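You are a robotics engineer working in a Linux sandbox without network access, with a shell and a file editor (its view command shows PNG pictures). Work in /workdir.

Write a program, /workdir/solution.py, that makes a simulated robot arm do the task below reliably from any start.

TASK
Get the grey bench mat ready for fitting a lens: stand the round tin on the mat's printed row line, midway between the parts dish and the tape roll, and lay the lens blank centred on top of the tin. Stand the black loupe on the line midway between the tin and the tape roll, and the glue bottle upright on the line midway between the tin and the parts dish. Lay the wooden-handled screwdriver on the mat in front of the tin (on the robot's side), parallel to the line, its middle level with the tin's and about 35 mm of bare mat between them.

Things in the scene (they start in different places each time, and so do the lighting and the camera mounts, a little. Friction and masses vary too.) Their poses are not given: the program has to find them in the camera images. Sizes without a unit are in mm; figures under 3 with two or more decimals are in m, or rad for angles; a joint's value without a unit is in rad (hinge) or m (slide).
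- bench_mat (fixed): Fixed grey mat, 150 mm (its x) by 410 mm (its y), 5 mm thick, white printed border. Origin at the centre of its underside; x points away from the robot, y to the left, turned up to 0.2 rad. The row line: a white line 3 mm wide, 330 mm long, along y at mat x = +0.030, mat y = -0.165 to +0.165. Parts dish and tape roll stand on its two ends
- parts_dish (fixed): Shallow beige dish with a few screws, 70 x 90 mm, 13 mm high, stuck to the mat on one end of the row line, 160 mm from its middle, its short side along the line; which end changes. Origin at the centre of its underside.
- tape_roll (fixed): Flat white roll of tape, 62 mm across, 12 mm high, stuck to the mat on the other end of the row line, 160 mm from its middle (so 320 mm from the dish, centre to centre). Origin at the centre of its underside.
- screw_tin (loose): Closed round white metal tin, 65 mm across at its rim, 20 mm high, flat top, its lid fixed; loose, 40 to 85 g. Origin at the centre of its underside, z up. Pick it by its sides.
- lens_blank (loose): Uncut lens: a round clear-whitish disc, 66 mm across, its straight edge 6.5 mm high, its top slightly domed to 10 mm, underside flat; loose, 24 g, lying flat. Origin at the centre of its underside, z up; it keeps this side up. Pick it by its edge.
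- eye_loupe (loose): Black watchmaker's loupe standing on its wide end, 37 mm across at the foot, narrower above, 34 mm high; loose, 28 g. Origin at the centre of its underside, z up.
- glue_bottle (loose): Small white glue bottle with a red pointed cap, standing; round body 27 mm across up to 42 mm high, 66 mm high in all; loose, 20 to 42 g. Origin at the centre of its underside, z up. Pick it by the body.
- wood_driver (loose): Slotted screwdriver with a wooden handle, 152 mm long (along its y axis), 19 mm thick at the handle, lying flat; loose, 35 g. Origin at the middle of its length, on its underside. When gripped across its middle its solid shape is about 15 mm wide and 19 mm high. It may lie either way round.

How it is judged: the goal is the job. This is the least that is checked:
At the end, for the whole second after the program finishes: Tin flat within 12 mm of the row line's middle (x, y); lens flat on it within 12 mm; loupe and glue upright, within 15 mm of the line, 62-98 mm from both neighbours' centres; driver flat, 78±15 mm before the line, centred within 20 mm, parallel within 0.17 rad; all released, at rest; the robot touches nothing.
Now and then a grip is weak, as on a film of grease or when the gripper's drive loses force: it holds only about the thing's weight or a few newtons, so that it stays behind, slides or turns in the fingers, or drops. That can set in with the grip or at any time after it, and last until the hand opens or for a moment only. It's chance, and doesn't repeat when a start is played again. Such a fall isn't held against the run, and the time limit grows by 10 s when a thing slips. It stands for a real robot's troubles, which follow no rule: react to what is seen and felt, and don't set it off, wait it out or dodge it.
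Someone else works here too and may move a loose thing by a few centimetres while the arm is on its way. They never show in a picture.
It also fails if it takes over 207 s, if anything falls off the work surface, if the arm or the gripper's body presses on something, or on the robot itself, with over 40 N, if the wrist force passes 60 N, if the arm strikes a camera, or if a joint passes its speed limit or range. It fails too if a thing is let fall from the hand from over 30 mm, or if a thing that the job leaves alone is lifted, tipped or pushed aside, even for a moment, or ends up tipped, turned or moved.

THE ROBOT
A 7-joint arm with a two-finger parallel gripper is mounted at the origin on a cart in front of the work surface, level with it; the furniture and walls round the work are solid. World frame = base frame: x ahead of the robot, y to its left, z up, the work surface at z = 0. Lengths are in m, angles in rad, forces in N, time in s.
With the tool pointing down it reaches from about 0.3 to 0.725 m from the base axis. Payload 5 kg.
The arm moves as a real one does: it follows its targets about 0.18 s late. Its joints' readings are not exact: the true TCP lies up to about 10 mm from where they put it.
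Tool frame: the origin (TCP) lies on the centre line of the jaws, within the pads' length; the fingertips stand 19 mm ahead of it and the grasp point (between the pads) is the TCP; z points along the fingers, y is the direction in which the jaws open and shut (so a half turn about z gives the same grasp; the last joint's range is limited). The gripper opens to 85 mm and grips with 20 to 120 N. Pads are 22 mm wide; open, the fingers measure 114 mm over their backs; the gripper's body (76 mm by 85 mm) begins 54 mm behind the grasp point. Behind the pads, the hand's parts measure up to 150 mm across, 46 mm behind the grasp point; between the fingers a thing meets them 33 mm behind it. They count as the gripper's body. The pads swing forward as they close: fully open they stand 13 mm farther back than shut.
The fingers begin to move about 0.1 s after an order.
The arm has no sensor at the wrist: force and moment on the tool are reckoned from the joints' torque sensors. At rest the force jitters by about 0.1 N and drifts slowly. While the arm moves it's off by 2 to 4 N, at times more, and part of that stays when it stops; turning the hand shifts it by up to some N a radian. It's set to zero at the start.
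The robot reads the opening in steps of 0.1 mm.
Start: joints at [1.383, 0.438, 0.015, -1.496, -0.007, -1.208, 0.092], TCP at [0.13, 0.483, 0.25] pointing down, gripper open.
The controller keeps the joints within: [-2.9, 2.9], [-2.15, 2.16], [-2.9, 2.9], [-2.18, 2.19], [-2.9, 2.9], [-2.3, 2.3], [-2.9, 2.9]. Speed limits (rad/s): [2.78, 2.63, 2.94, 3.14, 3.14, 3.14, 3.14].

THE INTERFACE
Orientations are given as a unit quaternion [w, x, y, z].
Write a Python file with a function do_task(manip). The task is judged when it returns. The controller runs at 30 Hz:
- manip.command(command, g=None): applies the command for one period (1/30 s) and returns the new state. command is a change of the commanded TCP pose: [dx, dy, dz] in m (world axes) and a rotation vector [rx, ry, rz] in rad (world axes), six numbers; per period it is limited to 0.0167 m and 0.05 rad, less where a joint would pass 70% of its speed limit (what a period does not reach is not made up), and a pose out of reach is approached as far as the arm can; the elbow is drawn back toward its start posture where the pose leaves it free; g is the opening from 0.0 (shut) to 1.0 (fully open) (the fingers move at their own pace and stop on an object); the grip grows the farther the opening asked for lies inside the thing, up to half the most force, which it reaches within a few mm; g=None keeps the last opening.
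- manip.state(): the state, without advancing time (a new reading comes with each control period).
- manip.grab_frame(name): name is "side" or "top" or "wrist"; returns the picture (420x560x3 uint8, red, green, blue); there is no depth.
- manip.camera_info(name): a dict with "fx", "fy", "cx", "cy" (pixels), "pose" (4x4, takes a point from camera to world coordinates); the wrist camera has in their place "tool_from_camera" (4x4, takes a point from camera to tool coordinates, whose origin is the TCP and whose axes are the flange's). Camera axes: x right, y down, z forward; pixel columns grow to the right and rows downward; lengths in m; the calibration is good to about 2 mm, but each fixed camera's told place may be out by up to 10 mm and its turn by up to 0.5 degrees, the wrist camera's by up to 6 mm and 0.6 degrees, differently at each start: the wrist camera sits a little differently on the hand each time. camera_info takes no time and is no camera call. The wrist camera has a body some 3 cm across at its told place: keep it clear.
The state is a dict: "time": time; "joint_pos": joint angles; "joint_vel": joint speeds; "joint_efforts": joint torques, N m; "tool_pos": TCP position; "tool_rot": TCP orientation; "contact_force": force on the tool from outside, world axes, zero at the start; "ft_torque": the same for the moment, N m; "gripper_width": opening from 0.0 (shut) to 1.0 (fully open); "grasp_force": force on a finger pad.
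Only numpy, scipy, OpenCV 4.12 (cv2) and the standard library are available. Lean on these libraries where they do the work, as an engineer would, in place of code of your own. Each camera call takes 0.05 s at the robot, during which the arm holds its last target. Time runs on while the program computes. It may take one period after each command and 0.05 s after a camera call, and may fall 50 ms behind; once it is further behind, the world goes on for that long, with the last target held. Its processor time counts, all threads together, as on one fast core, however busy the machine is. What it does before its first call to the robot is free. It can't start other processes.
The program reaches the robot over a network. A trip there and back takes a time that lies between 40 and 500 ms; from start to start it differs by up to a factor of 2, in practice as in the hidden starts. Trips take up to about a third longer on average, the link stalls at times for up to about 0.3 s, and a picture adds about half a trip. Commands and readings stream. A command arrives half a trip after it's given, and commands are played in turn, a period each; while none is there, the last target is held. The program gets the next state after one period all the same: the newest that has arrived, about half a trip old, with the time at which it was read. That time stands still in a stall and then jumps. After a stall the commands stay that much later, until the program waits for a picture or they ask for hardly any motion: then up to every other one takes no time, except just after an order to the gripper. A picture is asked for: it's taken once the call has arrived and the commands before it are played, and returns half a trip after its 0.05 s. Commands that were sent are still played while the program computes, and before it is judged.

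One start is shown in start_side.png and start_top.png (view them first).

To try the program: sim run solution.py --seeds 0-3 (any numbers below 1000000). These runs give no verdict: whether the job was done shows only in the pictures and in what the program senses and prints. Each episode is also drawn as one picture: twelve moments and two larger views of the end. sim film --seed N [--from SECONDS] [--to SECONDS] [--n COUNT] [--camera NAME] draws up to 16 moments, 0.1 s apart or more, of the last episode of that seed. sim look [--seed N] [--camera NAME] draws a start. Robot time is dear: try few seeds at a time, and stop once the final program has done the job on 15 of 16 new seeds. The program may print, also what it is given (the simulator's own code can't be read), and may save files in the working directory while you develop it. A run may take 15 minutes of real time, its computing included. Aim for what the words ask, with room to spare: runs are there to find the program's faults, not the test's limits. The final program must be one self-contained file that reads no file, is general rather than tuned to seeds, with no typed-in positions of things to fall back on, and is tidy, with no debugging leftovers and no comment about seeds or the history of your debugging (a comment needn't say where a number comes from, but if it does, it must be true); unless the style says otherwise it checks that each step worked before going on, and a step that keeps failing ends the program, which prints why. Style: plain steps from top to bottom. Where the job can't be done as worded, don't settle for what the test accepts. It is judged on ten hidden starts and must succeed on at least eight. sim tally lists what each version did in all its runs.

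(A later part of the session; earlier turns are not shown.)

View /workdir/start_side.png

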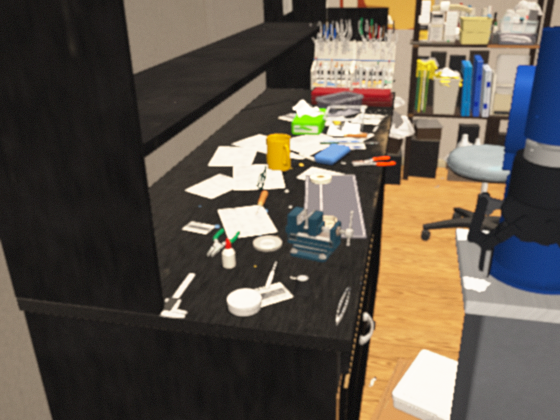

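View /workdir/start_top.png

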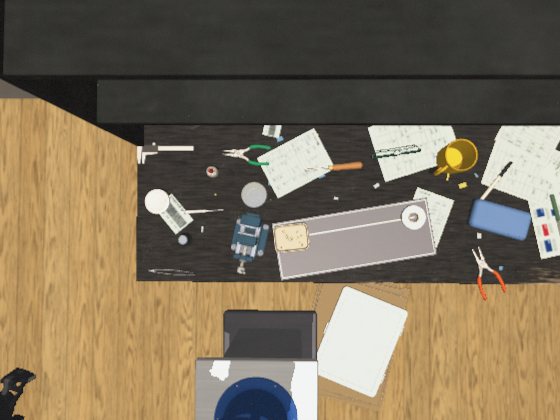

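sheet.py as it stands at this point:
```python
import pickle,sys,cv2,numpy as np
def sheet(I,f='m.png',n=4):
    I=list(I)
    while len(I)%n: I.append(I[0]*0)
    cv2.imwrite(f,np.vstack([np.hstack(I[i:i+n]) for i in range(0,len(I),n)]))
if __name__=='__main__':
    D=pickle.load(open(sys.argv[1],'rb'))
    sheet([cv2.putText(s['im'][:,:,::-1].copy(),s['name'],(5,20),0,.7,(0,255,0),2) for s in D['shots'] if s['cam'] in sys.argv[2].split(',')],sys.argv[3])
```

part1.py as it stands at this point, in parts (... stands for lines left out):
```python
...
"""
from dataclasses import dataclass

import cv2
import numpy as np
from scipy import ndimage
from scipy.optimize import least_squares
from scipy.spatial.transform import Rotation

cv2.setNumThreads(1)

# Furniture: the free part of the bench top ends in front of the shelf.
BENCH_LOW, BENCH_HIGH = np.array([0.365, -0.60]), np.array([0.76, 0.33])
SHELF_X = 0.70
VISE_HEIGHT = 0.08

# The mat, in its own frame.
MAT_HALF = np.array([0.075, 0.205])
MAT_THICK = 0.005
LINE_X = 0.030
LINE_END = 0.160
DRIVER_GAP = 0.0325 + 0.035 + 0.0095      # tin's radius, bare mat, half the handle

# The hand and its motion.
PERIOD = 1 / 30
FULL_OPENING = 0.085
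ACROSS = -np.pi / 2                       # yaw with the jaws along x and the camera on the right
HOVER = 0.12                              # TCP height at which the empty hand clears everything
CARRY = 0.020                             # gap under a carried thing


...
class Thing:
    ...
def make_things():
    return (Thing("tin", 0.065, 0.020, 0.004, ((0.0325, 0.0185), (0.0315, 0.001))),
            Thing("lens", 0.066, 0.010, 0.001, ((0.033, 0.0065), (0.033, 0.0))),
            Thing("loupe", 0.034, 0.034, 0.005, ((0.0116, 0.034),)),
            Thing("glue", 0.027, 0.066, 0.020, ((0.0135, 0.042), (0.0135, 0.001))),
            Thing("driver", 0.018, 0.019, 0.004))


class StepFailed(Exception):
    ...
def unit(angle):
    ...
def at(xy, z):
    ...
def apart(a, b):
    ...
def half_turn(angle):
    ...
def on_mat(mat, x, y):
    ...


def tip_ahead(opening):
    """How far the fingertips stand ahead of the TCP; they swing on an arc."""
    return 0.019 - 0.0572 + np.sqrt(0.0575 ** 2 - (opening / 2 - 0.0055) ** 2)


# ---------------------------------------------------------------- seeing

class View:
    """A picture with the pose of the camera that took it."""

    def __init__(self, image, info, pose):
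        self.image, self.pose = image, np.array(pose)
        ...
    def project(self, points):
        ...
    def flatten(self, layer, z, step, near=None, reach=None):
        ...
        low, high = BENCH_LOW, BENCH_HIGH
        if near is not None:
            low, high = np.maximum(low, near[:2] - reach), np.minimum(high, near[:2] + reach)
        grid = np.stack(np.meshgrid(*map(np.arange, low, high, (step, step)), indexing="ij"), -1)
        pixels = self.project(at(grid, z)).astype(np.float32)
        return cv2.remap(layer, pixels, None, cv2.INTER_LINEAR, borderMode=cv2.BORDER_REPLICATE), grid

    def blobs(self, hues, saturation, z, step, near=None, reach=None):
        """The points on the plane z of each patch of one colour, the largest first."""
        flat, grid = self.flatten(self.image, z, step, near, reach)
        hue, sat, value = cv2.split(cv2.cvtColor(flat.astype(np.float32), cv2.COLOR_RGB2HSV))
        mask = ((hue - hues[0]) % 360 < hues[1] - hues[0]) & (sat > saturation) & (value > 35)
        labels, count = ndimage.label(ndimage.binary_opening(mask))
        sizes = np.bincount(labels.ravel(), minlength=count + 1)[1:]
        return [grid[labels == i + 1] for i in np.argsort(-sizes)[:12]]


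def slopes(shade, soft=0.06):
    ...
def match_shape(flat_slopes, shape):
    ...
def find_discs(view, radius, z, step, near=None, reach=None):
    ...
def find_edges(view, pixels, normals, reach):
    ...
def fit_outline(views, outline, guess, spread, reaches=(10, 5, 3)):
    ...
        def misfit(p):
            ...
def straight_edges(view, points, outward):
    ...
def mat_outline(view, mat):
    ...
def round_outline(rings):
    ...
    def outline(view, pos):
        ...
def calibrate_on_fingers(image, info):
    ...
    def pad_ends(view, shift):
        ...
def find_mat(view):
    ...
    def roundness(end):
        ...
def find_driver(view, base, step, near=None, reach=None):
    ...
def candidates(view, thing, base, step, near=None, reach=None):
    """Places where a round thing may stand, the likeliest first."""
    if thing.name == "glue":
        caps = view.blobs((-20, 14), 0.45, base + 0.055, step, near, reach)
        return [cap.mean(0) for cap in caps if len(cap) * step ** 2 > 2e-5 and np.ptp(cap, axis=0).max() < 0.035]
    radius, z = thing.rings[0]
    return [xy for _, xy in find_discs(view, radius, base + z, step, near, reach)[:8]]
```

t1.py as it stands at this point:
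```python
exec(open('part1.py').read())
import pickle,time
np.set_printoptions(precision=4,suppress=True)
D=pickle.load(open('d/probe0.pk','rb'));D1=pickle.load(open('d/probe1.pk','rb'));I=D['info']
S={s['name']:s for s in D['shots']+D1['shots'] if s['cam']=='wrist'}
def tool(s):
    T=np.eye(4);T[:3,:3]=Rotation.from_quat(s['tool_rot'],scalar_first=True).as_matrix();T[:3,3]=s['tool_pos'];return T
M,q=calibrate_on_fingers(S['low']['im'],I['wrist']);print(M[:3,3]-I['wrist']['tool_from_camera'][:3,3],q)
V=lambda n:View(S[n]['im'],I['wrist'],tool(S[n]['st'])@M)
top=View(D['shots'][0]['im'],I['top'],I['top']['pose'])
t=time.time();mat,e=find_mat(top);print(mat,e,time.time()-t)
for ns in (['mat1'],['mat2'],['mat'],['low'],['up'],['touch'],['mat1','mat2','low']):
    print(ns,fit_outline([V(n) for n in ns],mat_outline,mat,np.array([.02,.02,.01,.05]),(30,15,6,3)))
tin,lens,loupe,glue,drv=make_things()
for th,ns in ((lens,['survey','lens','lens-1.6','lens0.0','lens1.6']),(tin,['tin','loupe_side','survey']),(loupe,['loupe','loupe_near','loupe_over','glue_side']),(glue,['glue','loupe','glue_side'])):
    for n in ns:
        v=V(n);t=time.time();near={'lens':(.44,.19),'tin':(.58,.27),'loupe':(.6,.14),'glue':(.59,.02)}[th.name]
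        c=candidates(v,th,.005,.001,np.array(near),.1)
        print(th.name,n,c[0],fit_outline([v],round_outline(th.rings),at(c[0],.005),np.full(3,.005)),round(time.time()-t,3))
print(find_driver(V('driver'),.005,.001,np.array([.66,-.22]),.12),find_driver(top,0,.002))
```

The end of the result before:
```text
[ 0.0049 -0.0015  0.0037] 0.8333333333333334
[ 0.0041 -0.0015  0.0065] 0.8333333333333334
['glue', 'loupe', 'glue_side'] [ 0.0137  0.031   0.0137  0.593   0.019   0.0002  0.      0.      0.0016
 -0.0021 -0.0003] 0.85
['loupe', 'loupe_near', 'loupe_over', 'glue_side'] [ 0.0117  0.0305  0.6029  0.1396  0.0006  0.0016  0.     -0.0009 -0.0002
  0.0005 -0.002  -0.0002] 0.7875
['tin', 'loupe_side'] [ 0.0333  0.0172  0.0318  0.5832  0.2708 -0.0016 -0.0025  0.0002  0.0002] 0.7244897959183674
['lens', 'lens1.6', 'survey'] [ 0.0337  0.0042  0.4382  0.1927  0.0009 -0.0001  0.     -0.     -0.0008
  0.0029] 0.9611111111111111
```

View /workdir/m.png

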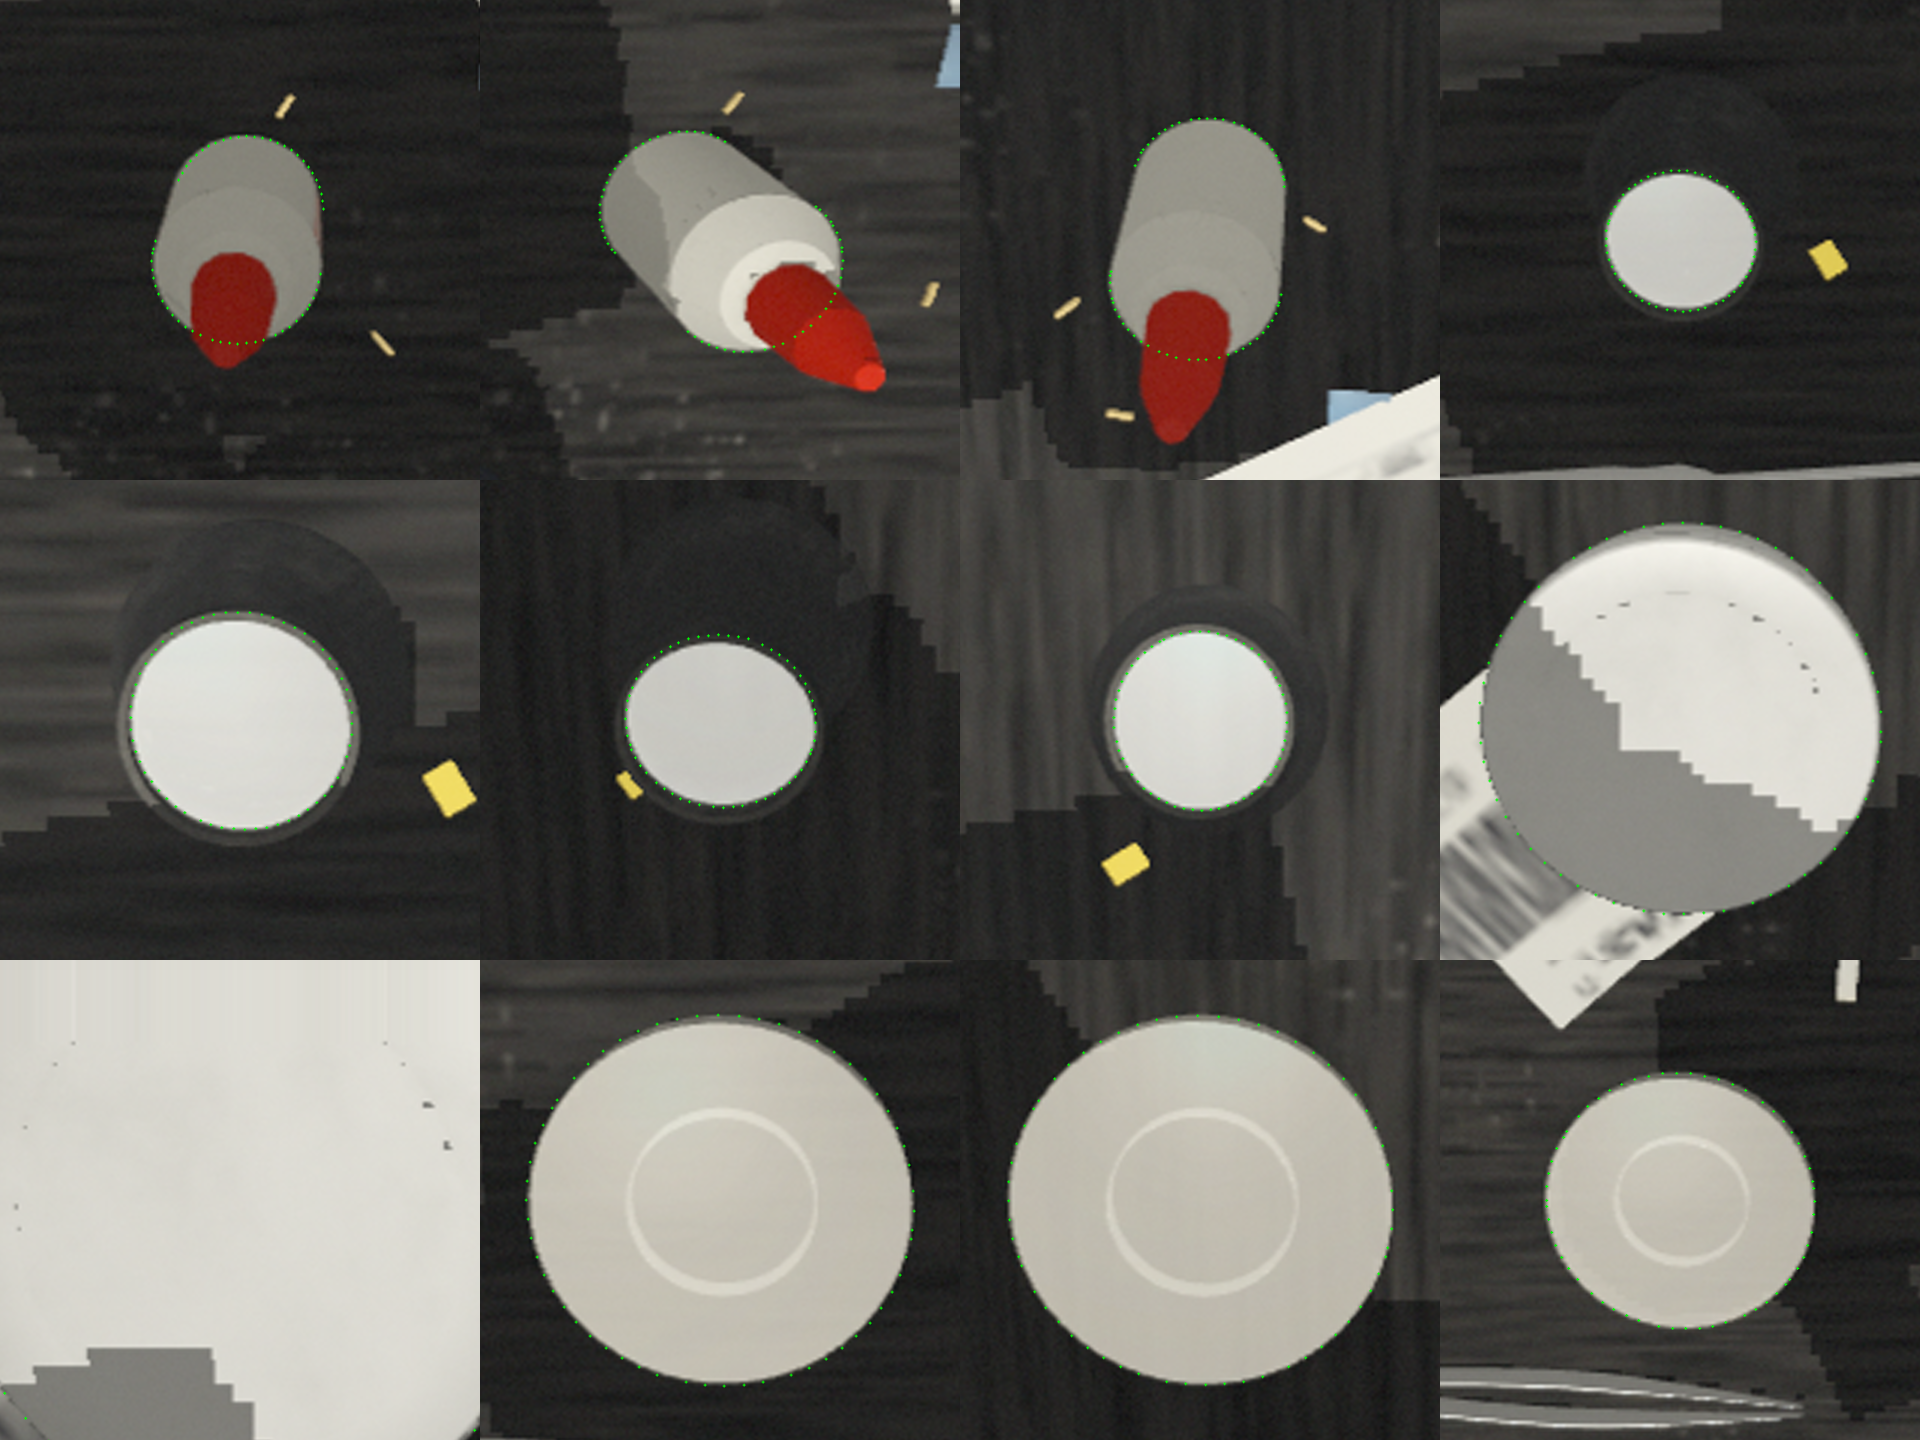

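```bash
cd /workdir; python3 - <<'E'
s=open('part1.py').read()
s=s.replace('''0.020, 0.004, ((0.0325, 0.0185), (0.0315, 0.001)))''','''0.020, 0.005, ((0.0327, 0.0175), (0.0315, 0.001)))''')
s=s.replace('''0.034, 0.034, 0.005, ((0.0116, 0.034),))''','''0.035, 0.034, 0.006, ((0.0114, 0.032),))''')
s=s.replace('''0.066, 0.020, ((0.0135, 0.042), (0.0135, 0.001)))''','''0.066, 0.020, ((0.0135, 0.031), (0.0135, 0.0)))''')
s=s.replace('''0.018, 0.019, 0.004))''','''0.018, 0.019, 0.005))''')
s=s.replace("base + 0.055, step","base + 0.051, step")
s=s.replace("from scipy.spatial.transform","from scipy.spatial import KDTree\nfrom scipy.spatial.transform")
open('part1.py','w').write(s)
E
cat > part2.py <<'E'


def lens_ring(view, pos):
    """Strength and centre of the faint bright ring that tells the lens from the tin."""
    step = 0.0005
    flat, grid = view.flatten(view.shade, pos[2] + 0.009, step, pos, 0.032)
    ridge = np.clip(flat - cv2.medianBlur(cv2.GaussianBlur(flat, (0, 0), 4), 5), -0.03, 0.03) / 0.03
    cells = np.arange(-36, 37) * step
    ring = (np.abs(np.hypot(*np.meshgrid(cells, cells)) - 0.0163) < 0.0005).astype(np.float32)
    score = cv2.filter2D(ridge, -1, ring / ring.sum(), borderType=cv2.BORDER_CONSTANT)
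    return score.max(), grid.reshape(-1, 2)[score.argmax()]


def brightness(view, xy, z, radius):
    flat, grid = view.flatten(view.shade, z, 0.002, xy, radius)
    return np.median(flat[apart(grid, xy) < radius])


# ---------------------------------------------------------------- moving

def orientation(pose):
    """Pose is (x, y, z, yaw, lean): the hand points down, leaning its top towards the robot."""
    return Rotation.from_euler("xzy", [np.pi, pose[3], -pose[4]])


class Arm:
    """Streams poses to the controller and keeps track of the one commanded."""

    def __init__(self, manip):
        self.manip = manip
        self.state = manip.state()
        self.wrist = manip.camera_info("wrist")
        self.mount = np.array(self.wrist["tool_from_camera"])
        self.pose = self.home = self.read_pose()
        self.asked = FULL_OPENING

    @property
    def opening(self):
        return self.state["gripper_width"] * FULL_OPENING

    def tool(self):
        frame = np.eye(4)
        frame[:3, :3] = Rotation.from_quat(self.state["tool_rot"], scalar_first=True).as_matrix()
        frame[:3, 3] = self.state["tool_pos"]
        return frame

    def read_pose(self):
        x_axis, _, z_axis, pos = self.tool()[:3].T
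        return np.r_[pos, np.arctan2(x_axis[1], x_axis[0]), np.arcsin(z_axis[0])]

    def step(self, pose):
        turn = (orientation(pose) * orientation(self.pose).inv()).as_rotvec()
        self.state = self.manip.command(np.r_[pose[:3] - self.pose[:3], turn], self.asked / FULL_OPENING)
        self.pose = np.array(pose)

    def wait(self, seconds, until=lambda: False):
        for _ in range(round(seconds / PERIOD)):
            self.step(self.pose)
            if until():
                return True
        return False

    def follow(self, poses, speed=0.3, stop=lambda: False):
        """Move smoothly through the poses. Returns False if stop() cut the move short."""
        path = np.vstack([self.pose, poses])
        legs = np.diff(path, axis=0)
        durations = np.maximum(np.linalg.norm(legs[:, :3], axis=1) / speed, np.linalg.norm(legs[:, 3:], axis=1) / 1.2)
        times = np.r_[0, np.cumsum(durations + 1e-6)]
        ramp = 2 * int(np.clip(times[-1] / PERIOD / 2, 2, 6)) + 1
        ticks = np.arange(-(ramp // 2), times[-1] / PERIOD + ramp // 2 + 1) * PERIOD
        samples = np.column_stack([np.interp(ticks, times, column) for column in path.T])
        for pose in ndimage.uniform_filter1d(samples, ramp, axis=0, mode="nearest"):
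            self.step(pose)
            if stop():
                return False
        return True

    def height(self, z):
        return np.r_[self.pose[:2], z, self.pose[3:]]

    def settle(self):
        """Wait for the arm to arrive; make up for any part of a move the controller left out."""
        def arrived():
            error = self.read_pose() - self.pose
            return np.linalg.norm(error[:3]) < 0.003 and np.abs(error[3:]).max() < 0.015

        for _ in range(3):
            if self.wait(2.5, arrived):
                return
            wanted, self.pose = self.pose, self.read_pose()
            self.follow([wanted], 0.05)
        raise StepFailed(f"the arm cannot get to {np.round(self.pose[:3], 3)}")

    def look(self):
        self.settle()
        image = self.manip.grab_frame("wrist")
        self.step(self.pose)
        return View(image, self.wrist, self.tool() @ self.mount)

    def look_from_top(self):
        info = self.manip.camera_info("top")
        return View(self.manip.grab_frame("top"), info, info["pose"])

    def creep_down(self, lowest):
        """Lower the hand until it feels contact and return that height, or None at the lowest height.

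        The arm is stiff and its readings are late, so the command never leads them by much.
        """
        self.settle()
        rest = self.state["contact_force"][2]
        for _ in range(round(20 / PERIOD)):
            z, force = self.state["tool_pos"][2], self.state["contact_force"][2]
            if force - rest > 4:
                self.step(self.height(z))
                return z
            if z < lowest + 0.0008:
                return None
            rest += 0.05 * (force - rest)
            self.step(self.height(max(self.pose[2] - 0.005 * PERIOD, min(z - 0.002, self.pose[2]), lowest - 0.001)))
        raise StepFailed("the hand will not go down")

    def open(self, opening):
        self.asked = min(opening, FULL_OPENING)
        if not self.wait(3, lambda: abs(self.opening - self.asked) < 0.002):
            raise StepFailed("the fingers will not open")

    def grip(self, width):
        """Close gently, then tighten while easing up, as the pads press a thing down as they bite."""
        def touching():
            return self.state["grasp_force"] > 2

        self.asked = width
        self.wait(1.5, lambda: touching() or self.opening < width + 0.0005)
        while not touching() and self.asked > width - 0.008:
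            self.asked -= 0.004 * PERIOD
            self.step(self.pose)
        if not touching():
            return False
        self.asked = self.opening - 0.008
        self.follow([self.height(self.pose[2] + 0.003)], 0.015)
        return self.wait(1, lambda: self.state["grasp_force"] > 25)

    def empty(self):
        return self.opening < self.asked + 0.001


def hand_points(opening, yaw):
    """The corners of the fingers, knuckles, body and camera, from the TCP, for each yaw."""
    half = opening / 2
    parts = [(0.011, half + 0.008, -tip_ahead(opening)), (0.011, half + 0.015, 0.0),
             (0.018, half + 0.024, 0.025), (0.020, max(half + 0.033, 0.063), 0.044), (0.038, 0.043, 0.052)]
    points = [(sx * x, sy * y, z) for x, y, z in parts for sx in (-1, 1) for sy in (-1, 1)]
    points = np.array(points + [(0.038, 0, 0.052), (-0.038, 0, 0.052), (0.095, -0.02, 0.10)])
    yaw = np.asarray(yaw)[..., None]
    return at(points[:, :1] * unit(yaw) + points[:, 1:2] * unit(yaw + np.pi / 2), points[:, 2])


class Relief:
    """A height map of what stands on the bench, with steep skirts for a margin."""

    STEP = 0.005
    CORNER = BENCH_LOW - 0.15

    def __init__(self, obstacles):
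        axes = map(np.arange, self.CORNER, BENCH_HIGH + 0.15, (self.STEP, self.STEP))
        grid = np.stack(np.meshgrid(*axes, indexing="ij"), -1)
        self.heights = np.full(grid.shape[:2], -0.05)
        for points, radius, top in obstacles:
            distance = KDTree(np.atleast_2d(points)[:, :2]).query(grid, distance_upper_bound=radius + 0.05)[0]
            self.heights = np.maximum(self.heights, top - 4 * np.maximum(distance - radius - 0.006, 0))

    def lowest(self, xy, points):
        """The lowest height at which a TCP over xy keeps all its points clear."""
        cells = np.rint((xy[..., None, :2] + points[..., :2] - self.CORNER) / self.STEP).astype(int)
        cells = np.clip(cells, 0, np.array(self.heights.shape) - 1)
        return (self.heights[cells[..., 0], cells[..., 1]] - points[..., 2]).max(-1)

    def best_yaw(self, tcp, opening, preferred):
        """The yaw with room for the hand round a TCP position that is nearest to the preferred one."""
        yaws = ACROSS + np.arange(-2, 19) * np.pi / 16
        points = hand_points(opening, yaws)
        squeeze = np.maximum(self.lowest(tcp, points) - tcp[2], -0.005)
        under_shelf = np.maximum(tcp[0] + points[:, -1, 0] - SHELF_X, 0)
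        return yaws[np.argmin(squeeze + 0.2 * under_shelf + 0.004 * np.abs(yaws - preferred))]

    def route(self, start, end, opening, load):
        """Poses from start to end that keep low: round what stands in the way rather than over it."""
        u = np.linspace(0, 1, 60)[:, None]
        straight = start + u * (end - start)
        sideways = unit(np.arctan2(*(end - start)[1::-1]) + np.pi / 2)
        bends = np.linspace(-0.5, 0.5, 15) * min(apart(start, end), 0.6)
        swerves = np.array([3 * u * (1 - u) * (a * (1 - u) + b * u) for a in bends for b in bends])
        xy = straight[:, :2] + swerves * sideways
        points = np.concatenate([hand_points(opening, straight[:, 3]), np.broadcast_to(load, (len(u), *load.shape))], 1)
        z = np.maximum(self.lowest(xy, points) + 0.010, straight[:, 2])
        outside = np.maximum(np.maximum(BENCH_LOW[0] + 0.05 - xy[..., 0], xy[..., 0] - SHELF_X + 0.07), 0)
        outside += np.maximum(xy[..., 1] - BENCH_HIGH[1] + 0.05, 0)
        lengths = np.linalg.norm(np.gradient(xy, axis=1), axis=2)
        best = np.argmin((lengths * (1 + 60 * (z - straight[:, 2]) + 300 * outside)).sum(1))
        travel = np.cumsum(lengths[best])
        ramps = z[best] - 1.5 * np.maximum(np.abs(travel[:, None] - travel) - 0.02, 0)
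        return np.column_stack([xy[best], ramps.max(1), straight[:, 3:]])


# ---------------------------------------------------------------- the job

class Job:
    def __init__(self, manip):
        self.arm = Arm(manip)
        self.things = self.tin, self.lens, self.loupe, self.glue, self.driver = make_things()
        self.mat = self.tape_end = self.vise = None
        self.top_error = np.zeros(2)

    def say(self, text):
        print(f"{self.arm.state['time']:6.1f} s  {text}")

    def ground(self, xy):
        """Height of the mat or the bench at a place."""
        offset = xy[:2] - self.mat[:2]
        inside = np.abs([offset @ unit(self.mat[3]), offset @ unit(self.mat[3] + np.pi / 2)]) < MAT_HALF + 0.01
        return self.mat[2] - (0 if inside.all() else MAT_THICK)

    def row_end(self, end):
        return on_mat(self.mat, LINE_X, end * LINE_END)

    def stacked(self):
        return apart(self.lens.pos, self.tin.pos) < 0.03 and self.lens.pos[2] > self.tin.pos[2] + 0.01

    def taken(self, xy, thing):
        """Whether a place is known to hold something other than this thing."""
        others = [other.pos for other in self.things if other is not thing and other.pos is not None]
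        return any(apart(xy, other) < 0.022 for other in others + [self.row_end(1), self.row_end(-1)])

    def relief(self, moving):
        obstacles = [(self.vise + self.top_error, 0.003, self.mat[2] + VISE_HEIGHT - MAT_THICK),
                     (self.row_end(self.tape_end), 0.031, self.mat[2] + 0.012),
                     (self.row_end(-self.tape_end), 0.052, self.mat[2] + 0.013)]
        for thing in self.things:
            if thing is not moving:
                obstacles.append((thing.pos[:2] + footprint(thing), thing.width / 2, thing.pos[2] + thing.height))
        return Relief(obstacles)

    # -- finding things

    def spot(self, view, thing):
        """Find a thing roughly in a picture from the top camera."""
        if thing is self.driver:
            found = find_driver(view, 0.0, 0.002)
            if found:
                thing.heading = found[1]
            places = [found[0][:2]] if found else []
        else:
            places = candidates(view, thing, 0.0, 0.002)
        places = [xy for xy in places if not self.taken(xy + self.top_error, thing)
                  and apart(self.vise, xy).min() > 0.015]
        if thing is self.tin and self.lens.pos is None:
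            places = sorted(places[:2], key=lambda xy: -brightness(view, xy, thing.height, 0.025))
        if not places:
            raise StepFailed(f"the {thing.name} is not to be seen")
        thing.pos = at(places[0] + self.top_error, self.ground(places[0] + self.top_error))

    def survey(self):
        """Find the mat, the vise and the loose things from the top."""
        view = self.arm.look_from_top()
        self.mat, self.tape_end = find_mat(view)
        patches = view.blobs((175, 212), 0.28, 0.04, 0.003)
        if not patches:
            raise StepFailed("the vise is not to be seen")
        self.vise = np.vstack([p for p in patches if apart(p.mean(0), patches[0].mean(0)) < 0.1])
        for thing in (self.driver, self.glue, self.tin, self.lens, self.loupe):
            self.spot(view, thing)

    def measure_mat(self):
        """Calibrate the wrist camera, then measure the mat with it and lay out the goals."""
        arm, rough = self.arm, self.mat
        spread, reaches = np.array([0.02, 0.02, 0.01, 0.05]), (40, 20, 8, 3)
        yaw = rough[3] + ACROSS

        def look_at(x, y, z):
            arm.follow([np.r_[on_mat(rough, x, y)[:2], z, yaw, 0]])
            return arm.look(), arm.tool()

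        arm.follow([np.r_[0.45, 0.15, 0.18, 0, 0], np.r_[on_mat(rough, 0, 0.14)[:2], HOVER + 0.01, yaw, 0]], 0.4)
        shots = [look_at(0, 0.14, HOVER + 0.01), look_at(0, 0.02, 0.045), look_at(0, -0.13, HOVER + 0.01)]
        arm.mount, quality = calibrate_on_fingers(shots[1][0].image, arm.wrist)
        if quality < 0.6:
            raise StepFailed("the fingertips are not to be made out")
        views = [View(view.image, arm.wrist, tool @ arm.mount) for view, tool in shots]
        ends = [fit_outline([view], mat_outline, rough, spread, reaches) for view in views[::2]]
        mat = np.mean([pose for pose, _ in ends], axis=0)
        close, quality = fit_outline(views[1:2], mat_outline, mat, spread * [1, 0.01, 1, 1], (12, 6, 3))
        if min(quality, ends[0][1], ends[1][1]) < 0.4 or apart(ends[0][0], ends[1][0]) > 0.01:
            raise StepFailed("the wrist camera's pictures of the mat do not agree")
        self.mat = np.r_[close[0], mat[1], close[2], mat[3]]

        self.top_error = self.mat[:2] - rough[:2]
        for thing in self.things:
            thing.pos = at(thing.pos[:2] + self.top_error, self.mat[2] - MAT_THICK)
        self.set_goals(self.mat)

    def set_goals(self, mat):
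        self.tin.goal = on_mat(mat, LINE_X, 0.0)
        self.lens.goal = self.tin.goal + [0, 0, self.tin.height]
        self.loupe.goal = on_mat(mat, LINE_X, self.tape_end * LINE_END / 2)
        self.glue.goal = on_mat(mat, LINE_X, -self.tape_end * LINE_END / 2)
        self.driver.goal = on_mat(mat, LINE_X - DRIVER_GAP, 0.0)

    def measure(self, view, thing, guess, reach):
        """A thing's position and heading in a wrist picture, within reach of a guess, or None."""
        if thing is self.driver:
            return find_driver(view, guess[2], 0.001, guess, reach + 0.08)
        if thing is self.lens and guess[2] > self.mat[2] + 0.012:
            strength, centre = lens_ring(view, guess)
            if strength > 0.3:
                return at(centre, guess[2]), 0.0
            if apart(guess, self.tin.pos) < 0.03:
                guess = at(guess, self.ground(guess))
        best = (0.45, None)
        for xy in candidates(view, thing, guess[2], 0.001, guess, reach + thing.width / 2 + 0.005)[:4]:
            if apart(xy, guess) < reach and not self.taken(xy, thing):
                pos, quality = fit_outline([view], round_outline(thing.rings), at(xy, guess[2]), [0.005, 0.005, 0.001])
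                if quality > best[0] and abs(pos[2] - guess[2]) < 0.012:
                    best = (quality, (pos, 0.0))
        return best[1]

    def observe(self, thing, reach=0.07):
        """Update a thing's place from a new wrist picture. Returns whether it was seen."""
        found = self.measure(self.arm.look(), thing, thing.pos, reach)
        if found:
            thing.pos, thing.heading = found
        return found is not None

    def hover(self, pose):
        """Take the empty hand up and over to a pose."""
        arm, z = self.arm, self.mat[2] + HOVER
        arm.follow([arm.height(max(z, arm.pose[2])), np.r_[pose[:2], z, pose[3:]]])

    def locate(self, thing):
        """Look for a thing from above where it was last seen; failing that, from the top camera."""
        for retry in (False, True):
            if retry:
                self.say(f"searching the bench for the {thing.name}")
                self.arm.follow([self.arm.height(0.14), np.r_[0.45, 0.15, 0.18, 0, 0], np.r_[self.arm.home[:3], 0, 0]], 0.4)
                self.arm.settle()
                self.spot(self.arm.look_from_top(), thing)
                self.arm.follow([np.r_[0.45, 0.15, 0.16, 0, 0]], 0.4)
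            self.hover(self.grasp_pose(thing))
            if self.observe(thing, 0.09):
                return
        raise StepFailed(f"the {thing.name} is not to be found standing the right way up")

    # -- handling things

    def grasp_pose(self, thing):
        z = thing.pos[2] + grip_height(thing)
        if thing is not self.driver:
            tcp = at(thing.pos, z)
            return np.r_[tcp, self.relief(thing).best_yaw(tcp, clear_opening(thing), ACROSS), 0]
        xy = thing.pos[:2] - HANDLE_GRIP * unit(thing.heading)
        lean = np.clip((xy[0] + 0.06 - SHELF_X) / 0.25, 0, 0.25)
        return np.r_[xy, z, half_turn(thing.heading + 1.0) - 1.0, lean]

    def pick(self, thing):
        """Come down on a thing, look again from just above it, and grip it. Returns whether it is held."""
        arm = self.arm
        arm.asked = clear_opening(thing)
        for _ in range(4):
            pose = self.grasp_pose(thing)
            if apart(pose, arm.pose) > 0.015 or abs(pose[3] - arm.pose[3]) > 0.2:
                self.hover(pose)
            above = thing.pos[2] + thing.height + tip_ahead(arm.asked) + 0.015
            arm.follow([np.r_[pose[:2], above, pose[3:]]], 0.15)
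            expected = thing.pos
            if not self.observe(thing):
                return False
            if apart(thing.pos, expected) < 0.008:
                break
            self.say(f"the {thing.name} has moved")
        else:
            return False

        pose[:3] = self.grasp_pose(thing)[:3]
        feel_bench = thing is self.lens and not self.stacked()
        touch = thing.pos[2] + tip_ahead(arm.asked)
        start = max(pose[2], touch + 0.004) if feel_bench else pose[2] + 0.002
        arm.follow([np.r_[pose[:2], above, pose[3:]], np.r_[pose[:2], start, pose[3:]]], 0.08)
        if feel_bench:
            contact = arm.creep_down(touch - 0.008)
            if contact is None:
                return False
            thing.pos[2] = contact - tip_ahead(arm.asked)
        elif (contact := arm.creep_down(pose[2])) is not None:
            thing.pos[2] = contact - tip_ahead(arm.asked)
        arm.follow([arm.height(thing.pos[2] + grip_height(thing))], 0.03)
        arm.settle()
        if arm.grip(thing.width):
            return True
        self.say(f"no firm grip on the {thing.name}")
        arm.open(clear_opening(thing))
        return False

    def carry(self, thing, end):
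        """Carry the held thing low to a pose. Returns whether it is still held."""
        arm = self.arm
        rim = thing.width / 2 * unit(np.arange(12) * np.pi / 6)
        spine = footprint(thing) + (HANDLE_GRIP * unit(thing.heading) if thing is self.driver else 0)
        load = at(np.vstack([rim, spine]), -grip_height(thing))
        start = arm.height(max(arm.pose[2], thing.pos[2] + grip_height(thing) + CARRY))
        route = self.relief(thing).route(start, end, thing.width, load)
        return arm.follow([route[0]], 0.08, arm.empty) and arm.follow(route, 0.18, arm.empty)

    def sag(self, view, thing):
        """How far the held thing may have slid down in the fingers, from how it shows between them."""
        arm = self.arm
        most = min(thing.height, 0.042) - thing.tip_height
        if thing is self.driver:
            return 0.003
        held = arm.tool()[:3, 3] - [0, 0, grip_height(thing)]
        places = candidates(view, thing, held[2], 0.001, held, thing.width / 2 + 0.03)
        if not places or apart(places[0], held) > 0.025:
            return most
        return np.clip(2 * (places[0] - held[:2]) @ unit(arm.pose[3]), 0, most)

    def place(self, thing, goal):
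        """Carry the held thing to the goal and set it down by touch. Returns whether it got there."""
        arm = self.arm
        tcp = goal + [0, 0, grip_height(thing)]
        if thing is self.driver:
            turn = half_turn(self.mat[3] + np.pi / 2 - thing.heading)
            if abs(arm.pose[3] + turn) > 2.1:
                turn -= np.pi * np.sign(arm.pose[3] + turn)
            yaw = arm.pose[3] + turn
            tcp[:2] -= HANDLE_GRIP * unit(thing.heading + turn)
        else:
            turn, yaw = 0.0, self.relief(thing).best_yaw(tcp, clear_opening(thing), ACROSS)
        over = np.r_[tcp + [0, 0, CARRY - MAT_THICK], yaw, 0]

        on_tin = goal is self.lens.goal
        if not self.carry(thing, over - np.r_[0.05 * on_tin * unit(yaw), 0, 0, 0]):
            return False
        thing.heading += turn
        view = arm.look()
        sag = self.sag(view, thing)
        if on_tin:
            found = self.measure(view, self.tin, self.tin.pos, 0.06)
            if found and apart(found[0], self.tin.pos) > 0.008:
                self.say("the tin has moved; the lens goes back")
                self.tin.pos = found[0]
                return self.place(thing, thing.pos.copy())
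            over[:2] = tcp[:2] = self.tin.pos[:2]
            arm.follow([np.r_[tcp[:2], arm.pose[2] + sag, yaw, 0]], 0.1, arm.empty)
        if arm.empty() or not arm.follow([np.r_[tcp[:2], tcp[2] + sag + 0.005, yaw, 0]], 0.08, arm.empty):
            return False
        contact = arm.creep_down(tcp[2] - 0.007)
        if contact is None and not arm.empty():
            raise StepFailed(f"the {thing.name} meets nothing to stand on")
        arm.open(clear_opening(thing))
        thing.pos = goal.copy() if not on_tin else at(tcp, goal[2])
        return True

    def error(self, thing):
        """How far a thing is from its goal, as a share of what is allowed."""
        if thing is self.lens:
            return apart(thing.pos, self.tin.pos) / 0.006 if self.stacked() else np.inf
        if thing is self.driver:
            skew = half_turn(thing.heading - self.mat[3] - np.pi / 2)
            return max(apart(thing.pos, thing.goal) / 0.009, abs(skew) / 0.09)
        return apart(thing.pos, thing.goal) / 0.007

    def move(self, thing, goal):
        """One try at picking a located thing up and setting it down at the goal."""
        arm = self.arm
        if self.pick(thing) and not self.place(thing, goal):
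            self.say(f"the {thing.name} slipped from the fingers")
            thing.pos = at(arm.state["tool_pos"], self.ground(arm.state["tool_pos"]))
            if thing is self.lens and apart(thing.pos, self.tin.pos) < 0.03:
                thing.pos[2] += self.tin.height
        arm.follow([arm.height(self.mat[2] + HOVER)], 0.2)
        arm.asked = clear_opening(thing)
        if not self.observe(thing, 0.09):
            self.locate(thing)

    def put(self, thing):
        """Bring a thing to its goal, trying again until a picture shows it there."""
        self.arm.asked = clear_opening(thing)
        self.locate(thing)
        for _ in range(6):
            if self.error(thing) < 1:
                self.say(f"the {thing.name} is in place")
                return
            self.move(thing, thing.goal)
        raise StepFailed(f"the {thing.name} will not stay in its place")

    def inspect(self):
        """Look over the whole mat and return the things that are not in place."""
        arm = self.arm
        arm.asked = FULL_OPENING
        arm.follow([np.r_[on_mat(self.mat, 0.0, 0.0)[:2], 0.19, self.mat[3], 0]])
        view = arm.look()
        wrong = []
        for thing in self.things:
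            if thing is self.tin and self.stacked():
                continue
            found = self.measure(view, thing, thing.pos, 0.05)
            if not found or apart(found[0], thing.pos) > 0.008:
                wrong.append(thing)
        return wrong


def do_task(manip):
    job = Job(manip)
    try:
        job.survey()
        job.measure_mat()
        # Things nearest the mat go first, which clears the way for the rest; the lens follows the tin.
        order = sorted(job.things, key=lambda t: max(t.pos[1], job.tin.pos[1] + 1e-6) if t is job.lens else t.pos[1])
        for thing in order:
            job.put(thing)
        job.say(f"wrong: {[t.name for t in job.inspect()]}")
    except StepFailed as reason:
        job.say(f"stopped: {reason}")
E
python3 - <<'E'
s=open('/workdir/part1.py').read()
s=s.replace('''# ---------------------------------------------------------------- seeing''','''def grip_height(thing):
    """Height of the TCP above the underside of the thing it holds."""
    return thing.tip_height + tip_ahead(thing.width)


def clear_opening(thing):
    return min(thing.width + 0.028, FULL_OPENING)


def footprint(thing):
    """The thing's centre line seen from above, from its middle."""
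    along = np.linspace(-0.07, 0.07, 15) if thing.name == "driver" else np.zeros(1)
    return along[:, None] * unit(thing.heading)


# ---------------------------------------------------------------- seeing''')
s=s.replace("\n# The hand and its motion.","HANDLE_GRIP = 0.028                       # the driver is gripped this far from its middle, near its balance\n\n# The hand and its motion.")
open('/workdir/part1.py','w').write(s)
E
cat part1.py part2.py > solution.py
cat > wrap.py <<'E'

# ---- development recorder
import pickle as _pk, os as _os, sys as _sys
_task=do_task
class _Rec:
    def __init__(s,m): s.m=m;s.log=[];s.shots=[];s.job=None;s.ev=[]
    def state(s): return s.m.state()
    def camera_info(s,n): return s.m.camera_info(n)
    def command(s,c,g=None):
        st=s.m.command(c,g);f=_sys._getframe(2)
        s.log.append(dict(st,g=g,cmd=s.job.arm.pose.copy(),tag=f.f_code.co_name+'<'+f.f_back.f_code.co_name))
        if s.shots and s.shots[-1]['st'] is None: s.shots[-1]['st']=st
        return st
    def grab_frame(s,n):
        im=s.m.grab_frame(n);f=_sys._getframe(2)
        s.shots.append(dict(cam=n,im=im,st=None,name=f"{len(s.shots)} {s.m.state()['time']:.0f}s {f.f_code.co_name}<{f.f_back.f_code.co_name}"));return im
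def _trace(cls,name):
    f=getattr(cls,name)
    def g(self,*a,**k):
        r=f(self,*a,**k)
        sh=lambda x:x.name if isinstance(x,Thing) else np.round(x,4).tolist() if isinstance(x,(np.ndarray,float)) else [sh(y) for y in x] if isinstance(x,(tuple,list)) else '' if isinstance(x,View) else x
        _R.ev.append(f"{_R.m.state()['time']:6.1f} #{len(_R.shots)-1} {name} {sh(a)} -> {sh(r)}");return r
    setattr(cls,name,g)
for _c,_n in ((Job,'measure'),(Job,'sag'),(Arm,'creep_down'),(Arm,'grip'),(Job,'error'),(Job,'say')): _trace(_c,_n)
_init=Job.__init__
def _i(self,m): _init(self,m);m.job=self
Job.__init__=_i
def do_task(m):
    global _R
    _R=r=_Rec(m);info={n:m.camera_info(n) for n in ('top','side','wrist')}
    try: _task(r)
    finally:
        tag='%06d'%(int(abs(info['top']['pose'][0][3])*1e9)%1000000)
        _pk.dump(dict(info=info,log=r.log,shots=r.shots,ev=r.ev,mat=r.job.mat,mount=r.job.arm.mount,tape=r.job.tape_end),open(f'd/r{tag}.pk','wb'));print('log',tag)
E
cat > t4.py <<'E'
from solution import *
import pickle
from sheet import sheet
D=pickle.load(open('d/probe0.pk','rb'));I=D['info']
class M:
    def state(s): return D['log'][0]
    def camera_info(s,n): return I[n]
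    def grab_frame(s,n): return im
out=[]
for i in range(30):
    im=cv2.imread(f'd/top_{i}.png')[:,:,::-1].copy();j=Job(M())
    try: j.survey()
    except StepFailed as e: print(i,e)
    v=j.arm.look_from_top();o=im[:,:,::-1].copy()
    for p in v.project(at(j.vise,.04)):o[int(p[1]),int(p[0])]=(255,255,0)
    for t in j.things:
        if t.pos is not None: p=v.project(t.pos).astype(int);cv2.circle(o,p,2,(255,0,255),-1);cv2.putText(o,t.name[:2],p+[6,-6],0,.45,(0,255,0))
    cv2.circle(o,v.project(j.row_end(j.tape_end)).astype(int),4,(0,0,255),-1)
    out.append(o[110:300,120:480])
sheet(out,n=5)
E
time python3 t4.py
```

View /workdir/m.png

```text

real	0m9.866s
user	0m9.769s
sys	0m0.555s
```

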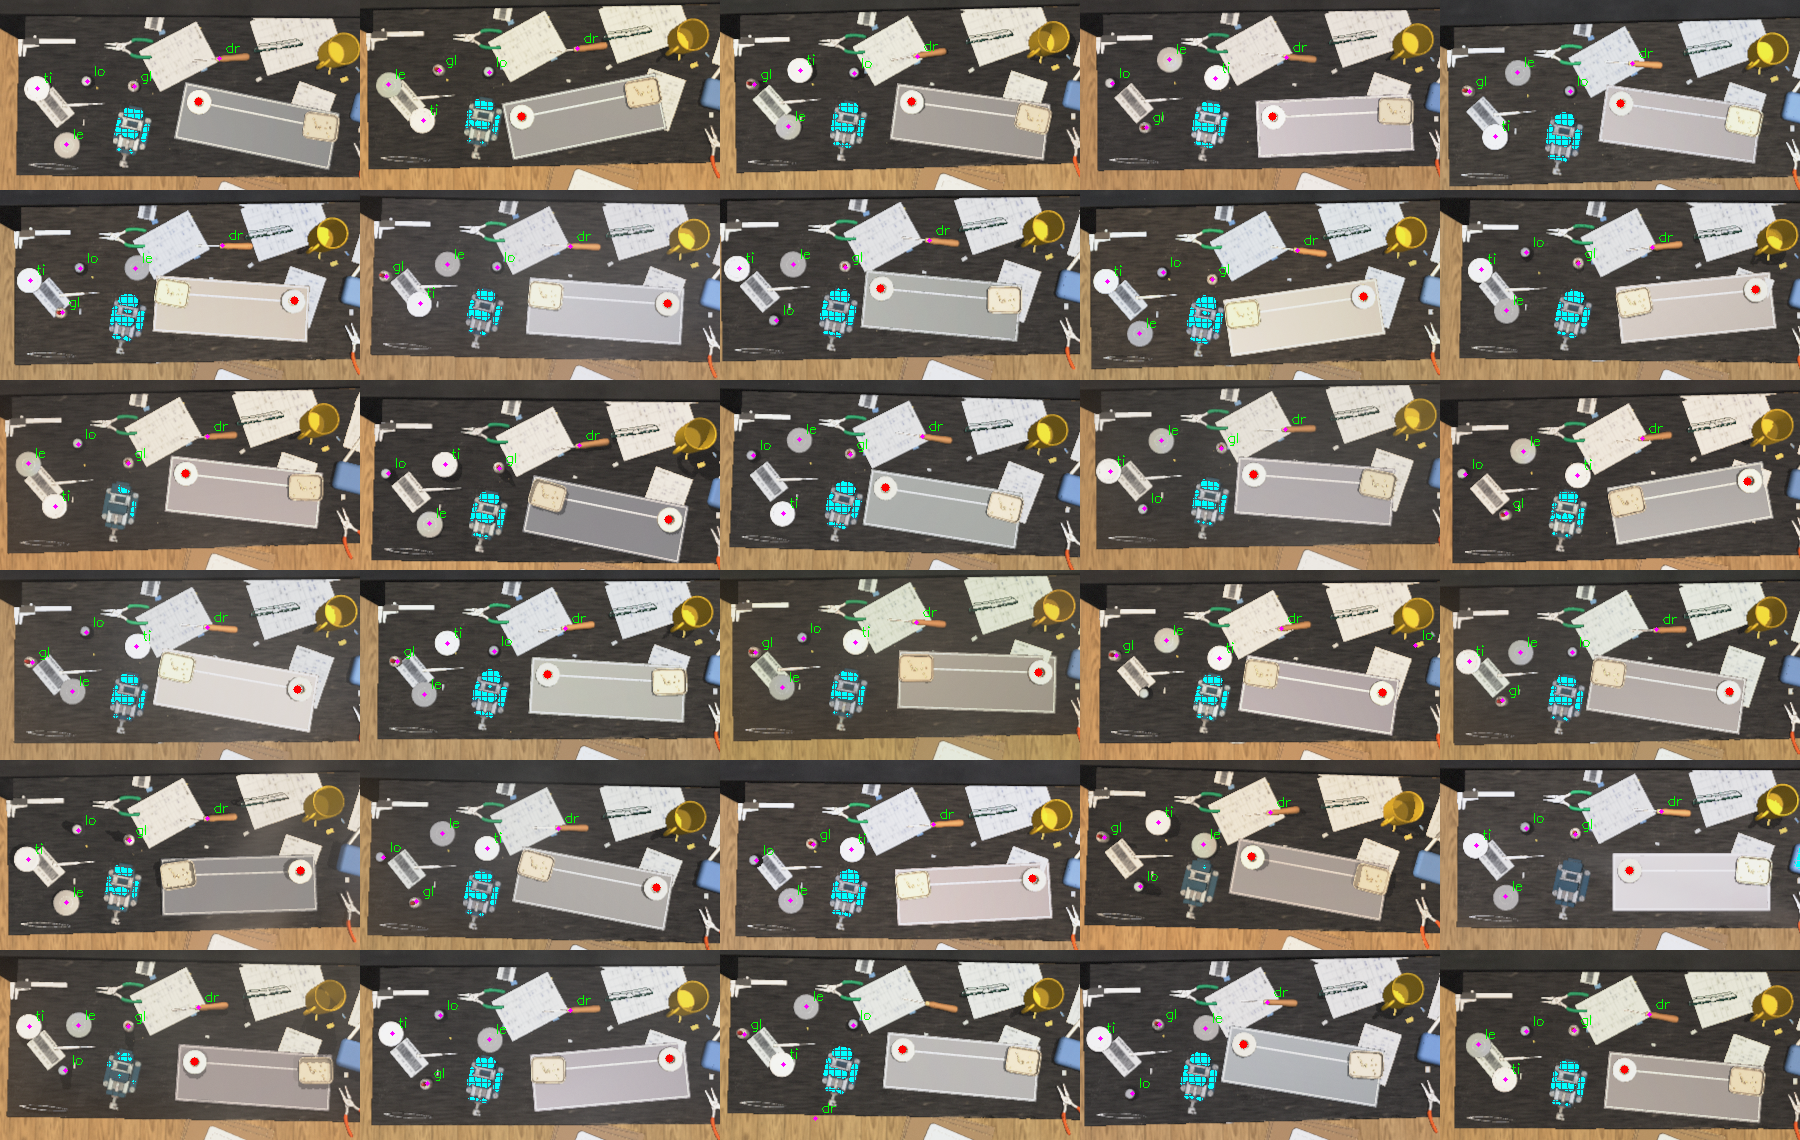

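```bash
cd /workdir; python3 - <<'E'
s=open('solution.py').read()
s=s.replace("np.array([0.365, -0.60])","np.array([0.38, -0.58])")
s=s.replace('''        return View(self.manip.grab_frame("top"), info, info["pose"])
''','''        view = View(self.manip.grab_frame("top"), info, info["pose"])
        view.balance_white()
        return view
''')
s=s.replace('''    def blobs(self''','''    def balance_white(self):
        """Take out the light's tint, going by the brightest things on the bench."""
        colours = self.flatten(self.image, 0.0, 0.005)[0].reshape(-1, 3)
        white = np.median(colours[colours.min(1) >= np.percentile(colours.min(1), 85)], axis=0)
        self.image = np.clip(self.image * (white.mean() / white), 0, 255).astype(np.uint8)

    def colour(self, xy, z, radius):
        flat, grid = self.flatten(self.image, z, 0.002, xy, radius)
        return np.median(flat[apart(grid, xy) < radius], axis=0)

    def blobs(self''')
s=s.replace('''def brightness(view, xy, z, radius):
    flat, grid = view.flatten(view.shade, z, 0.002, xy, radius)
    return np.median(flat[apart(grid, xy) < radius])


''','')
s=s.replace("-brightness(view, xy, thing.height, 0.025)","-view.colour(xy, thing.height, 0.025).sum()")
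s=s.replace('''    return [xy for _, xy in find_discs(view, radius, base + z, step, near, reach)[:8]]
''','''    places = [xy for _, xy in find_discs(view, radius, base + z, step, near, reach)[:10]]
    colours = [view.colour(xy, base + z, 0.7 * radius) for xy in places]
    return [xy for xy, colour in zip(places, colours) if colour.min() > 0.7 * colour.max()]
''')
s=s.replace("view.blobs((175, 212), 0.28, 0.04, 0.003)","view.blobs((175, 210), 0.25, 0.04, 0.003)")
open('solution.py','w').write(s)
E
python3 t4.py; cat solution.py wrap.py > dev.py; sim run dev.py --seeds 0
cat > rep.py <<'E'
import pickle,sys,cv2,numpy as np
from sheet import sheet
D=pickle.load(open(f'd/r{sys.argv[1]}.pk','rb'))
print('\n'.join(D['ev']));print(D['mat'],D['mount'][:3,3]-D['info']['wrist']['tool_from_camera'][:3,3])
S=D['shots']
if len(sys.argv)>2: S=S[int(sys.argv[2]):int(sys.argv[3])]
f=.6 if len(S)>12 else .9
sheet([cv2.putText(cv2.resize(s['im'][:,:,::-1],None,fx=f,fy=f,interpolation=cv2.INTER_AREA),s['name'],(5,15),0,.5,(0,255,0),1) for s in S],n=6 if len(S)>12 else 4)
E
```

View /workdir/m.png

```text
seed 0: stopped at 107.85 s: the force at the wrist passed 60 N (107.85 s, 0.74 s of it while the program computed)
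  peaks (forces smoothed over 0.04 s; joint_speed as a share of its limit): {'wrist_N': 67.09, 'joint_speed': 0.3}
  printed:
      24.8 s  the driver is in place
      42.0 s  the glue is in place
      60.0 s  the loupe is in place
      81.6 s  the tin is in place
    log 344887
seed 0 drawn, picture: /workdir/pics/film_4_0.png
1 run
```

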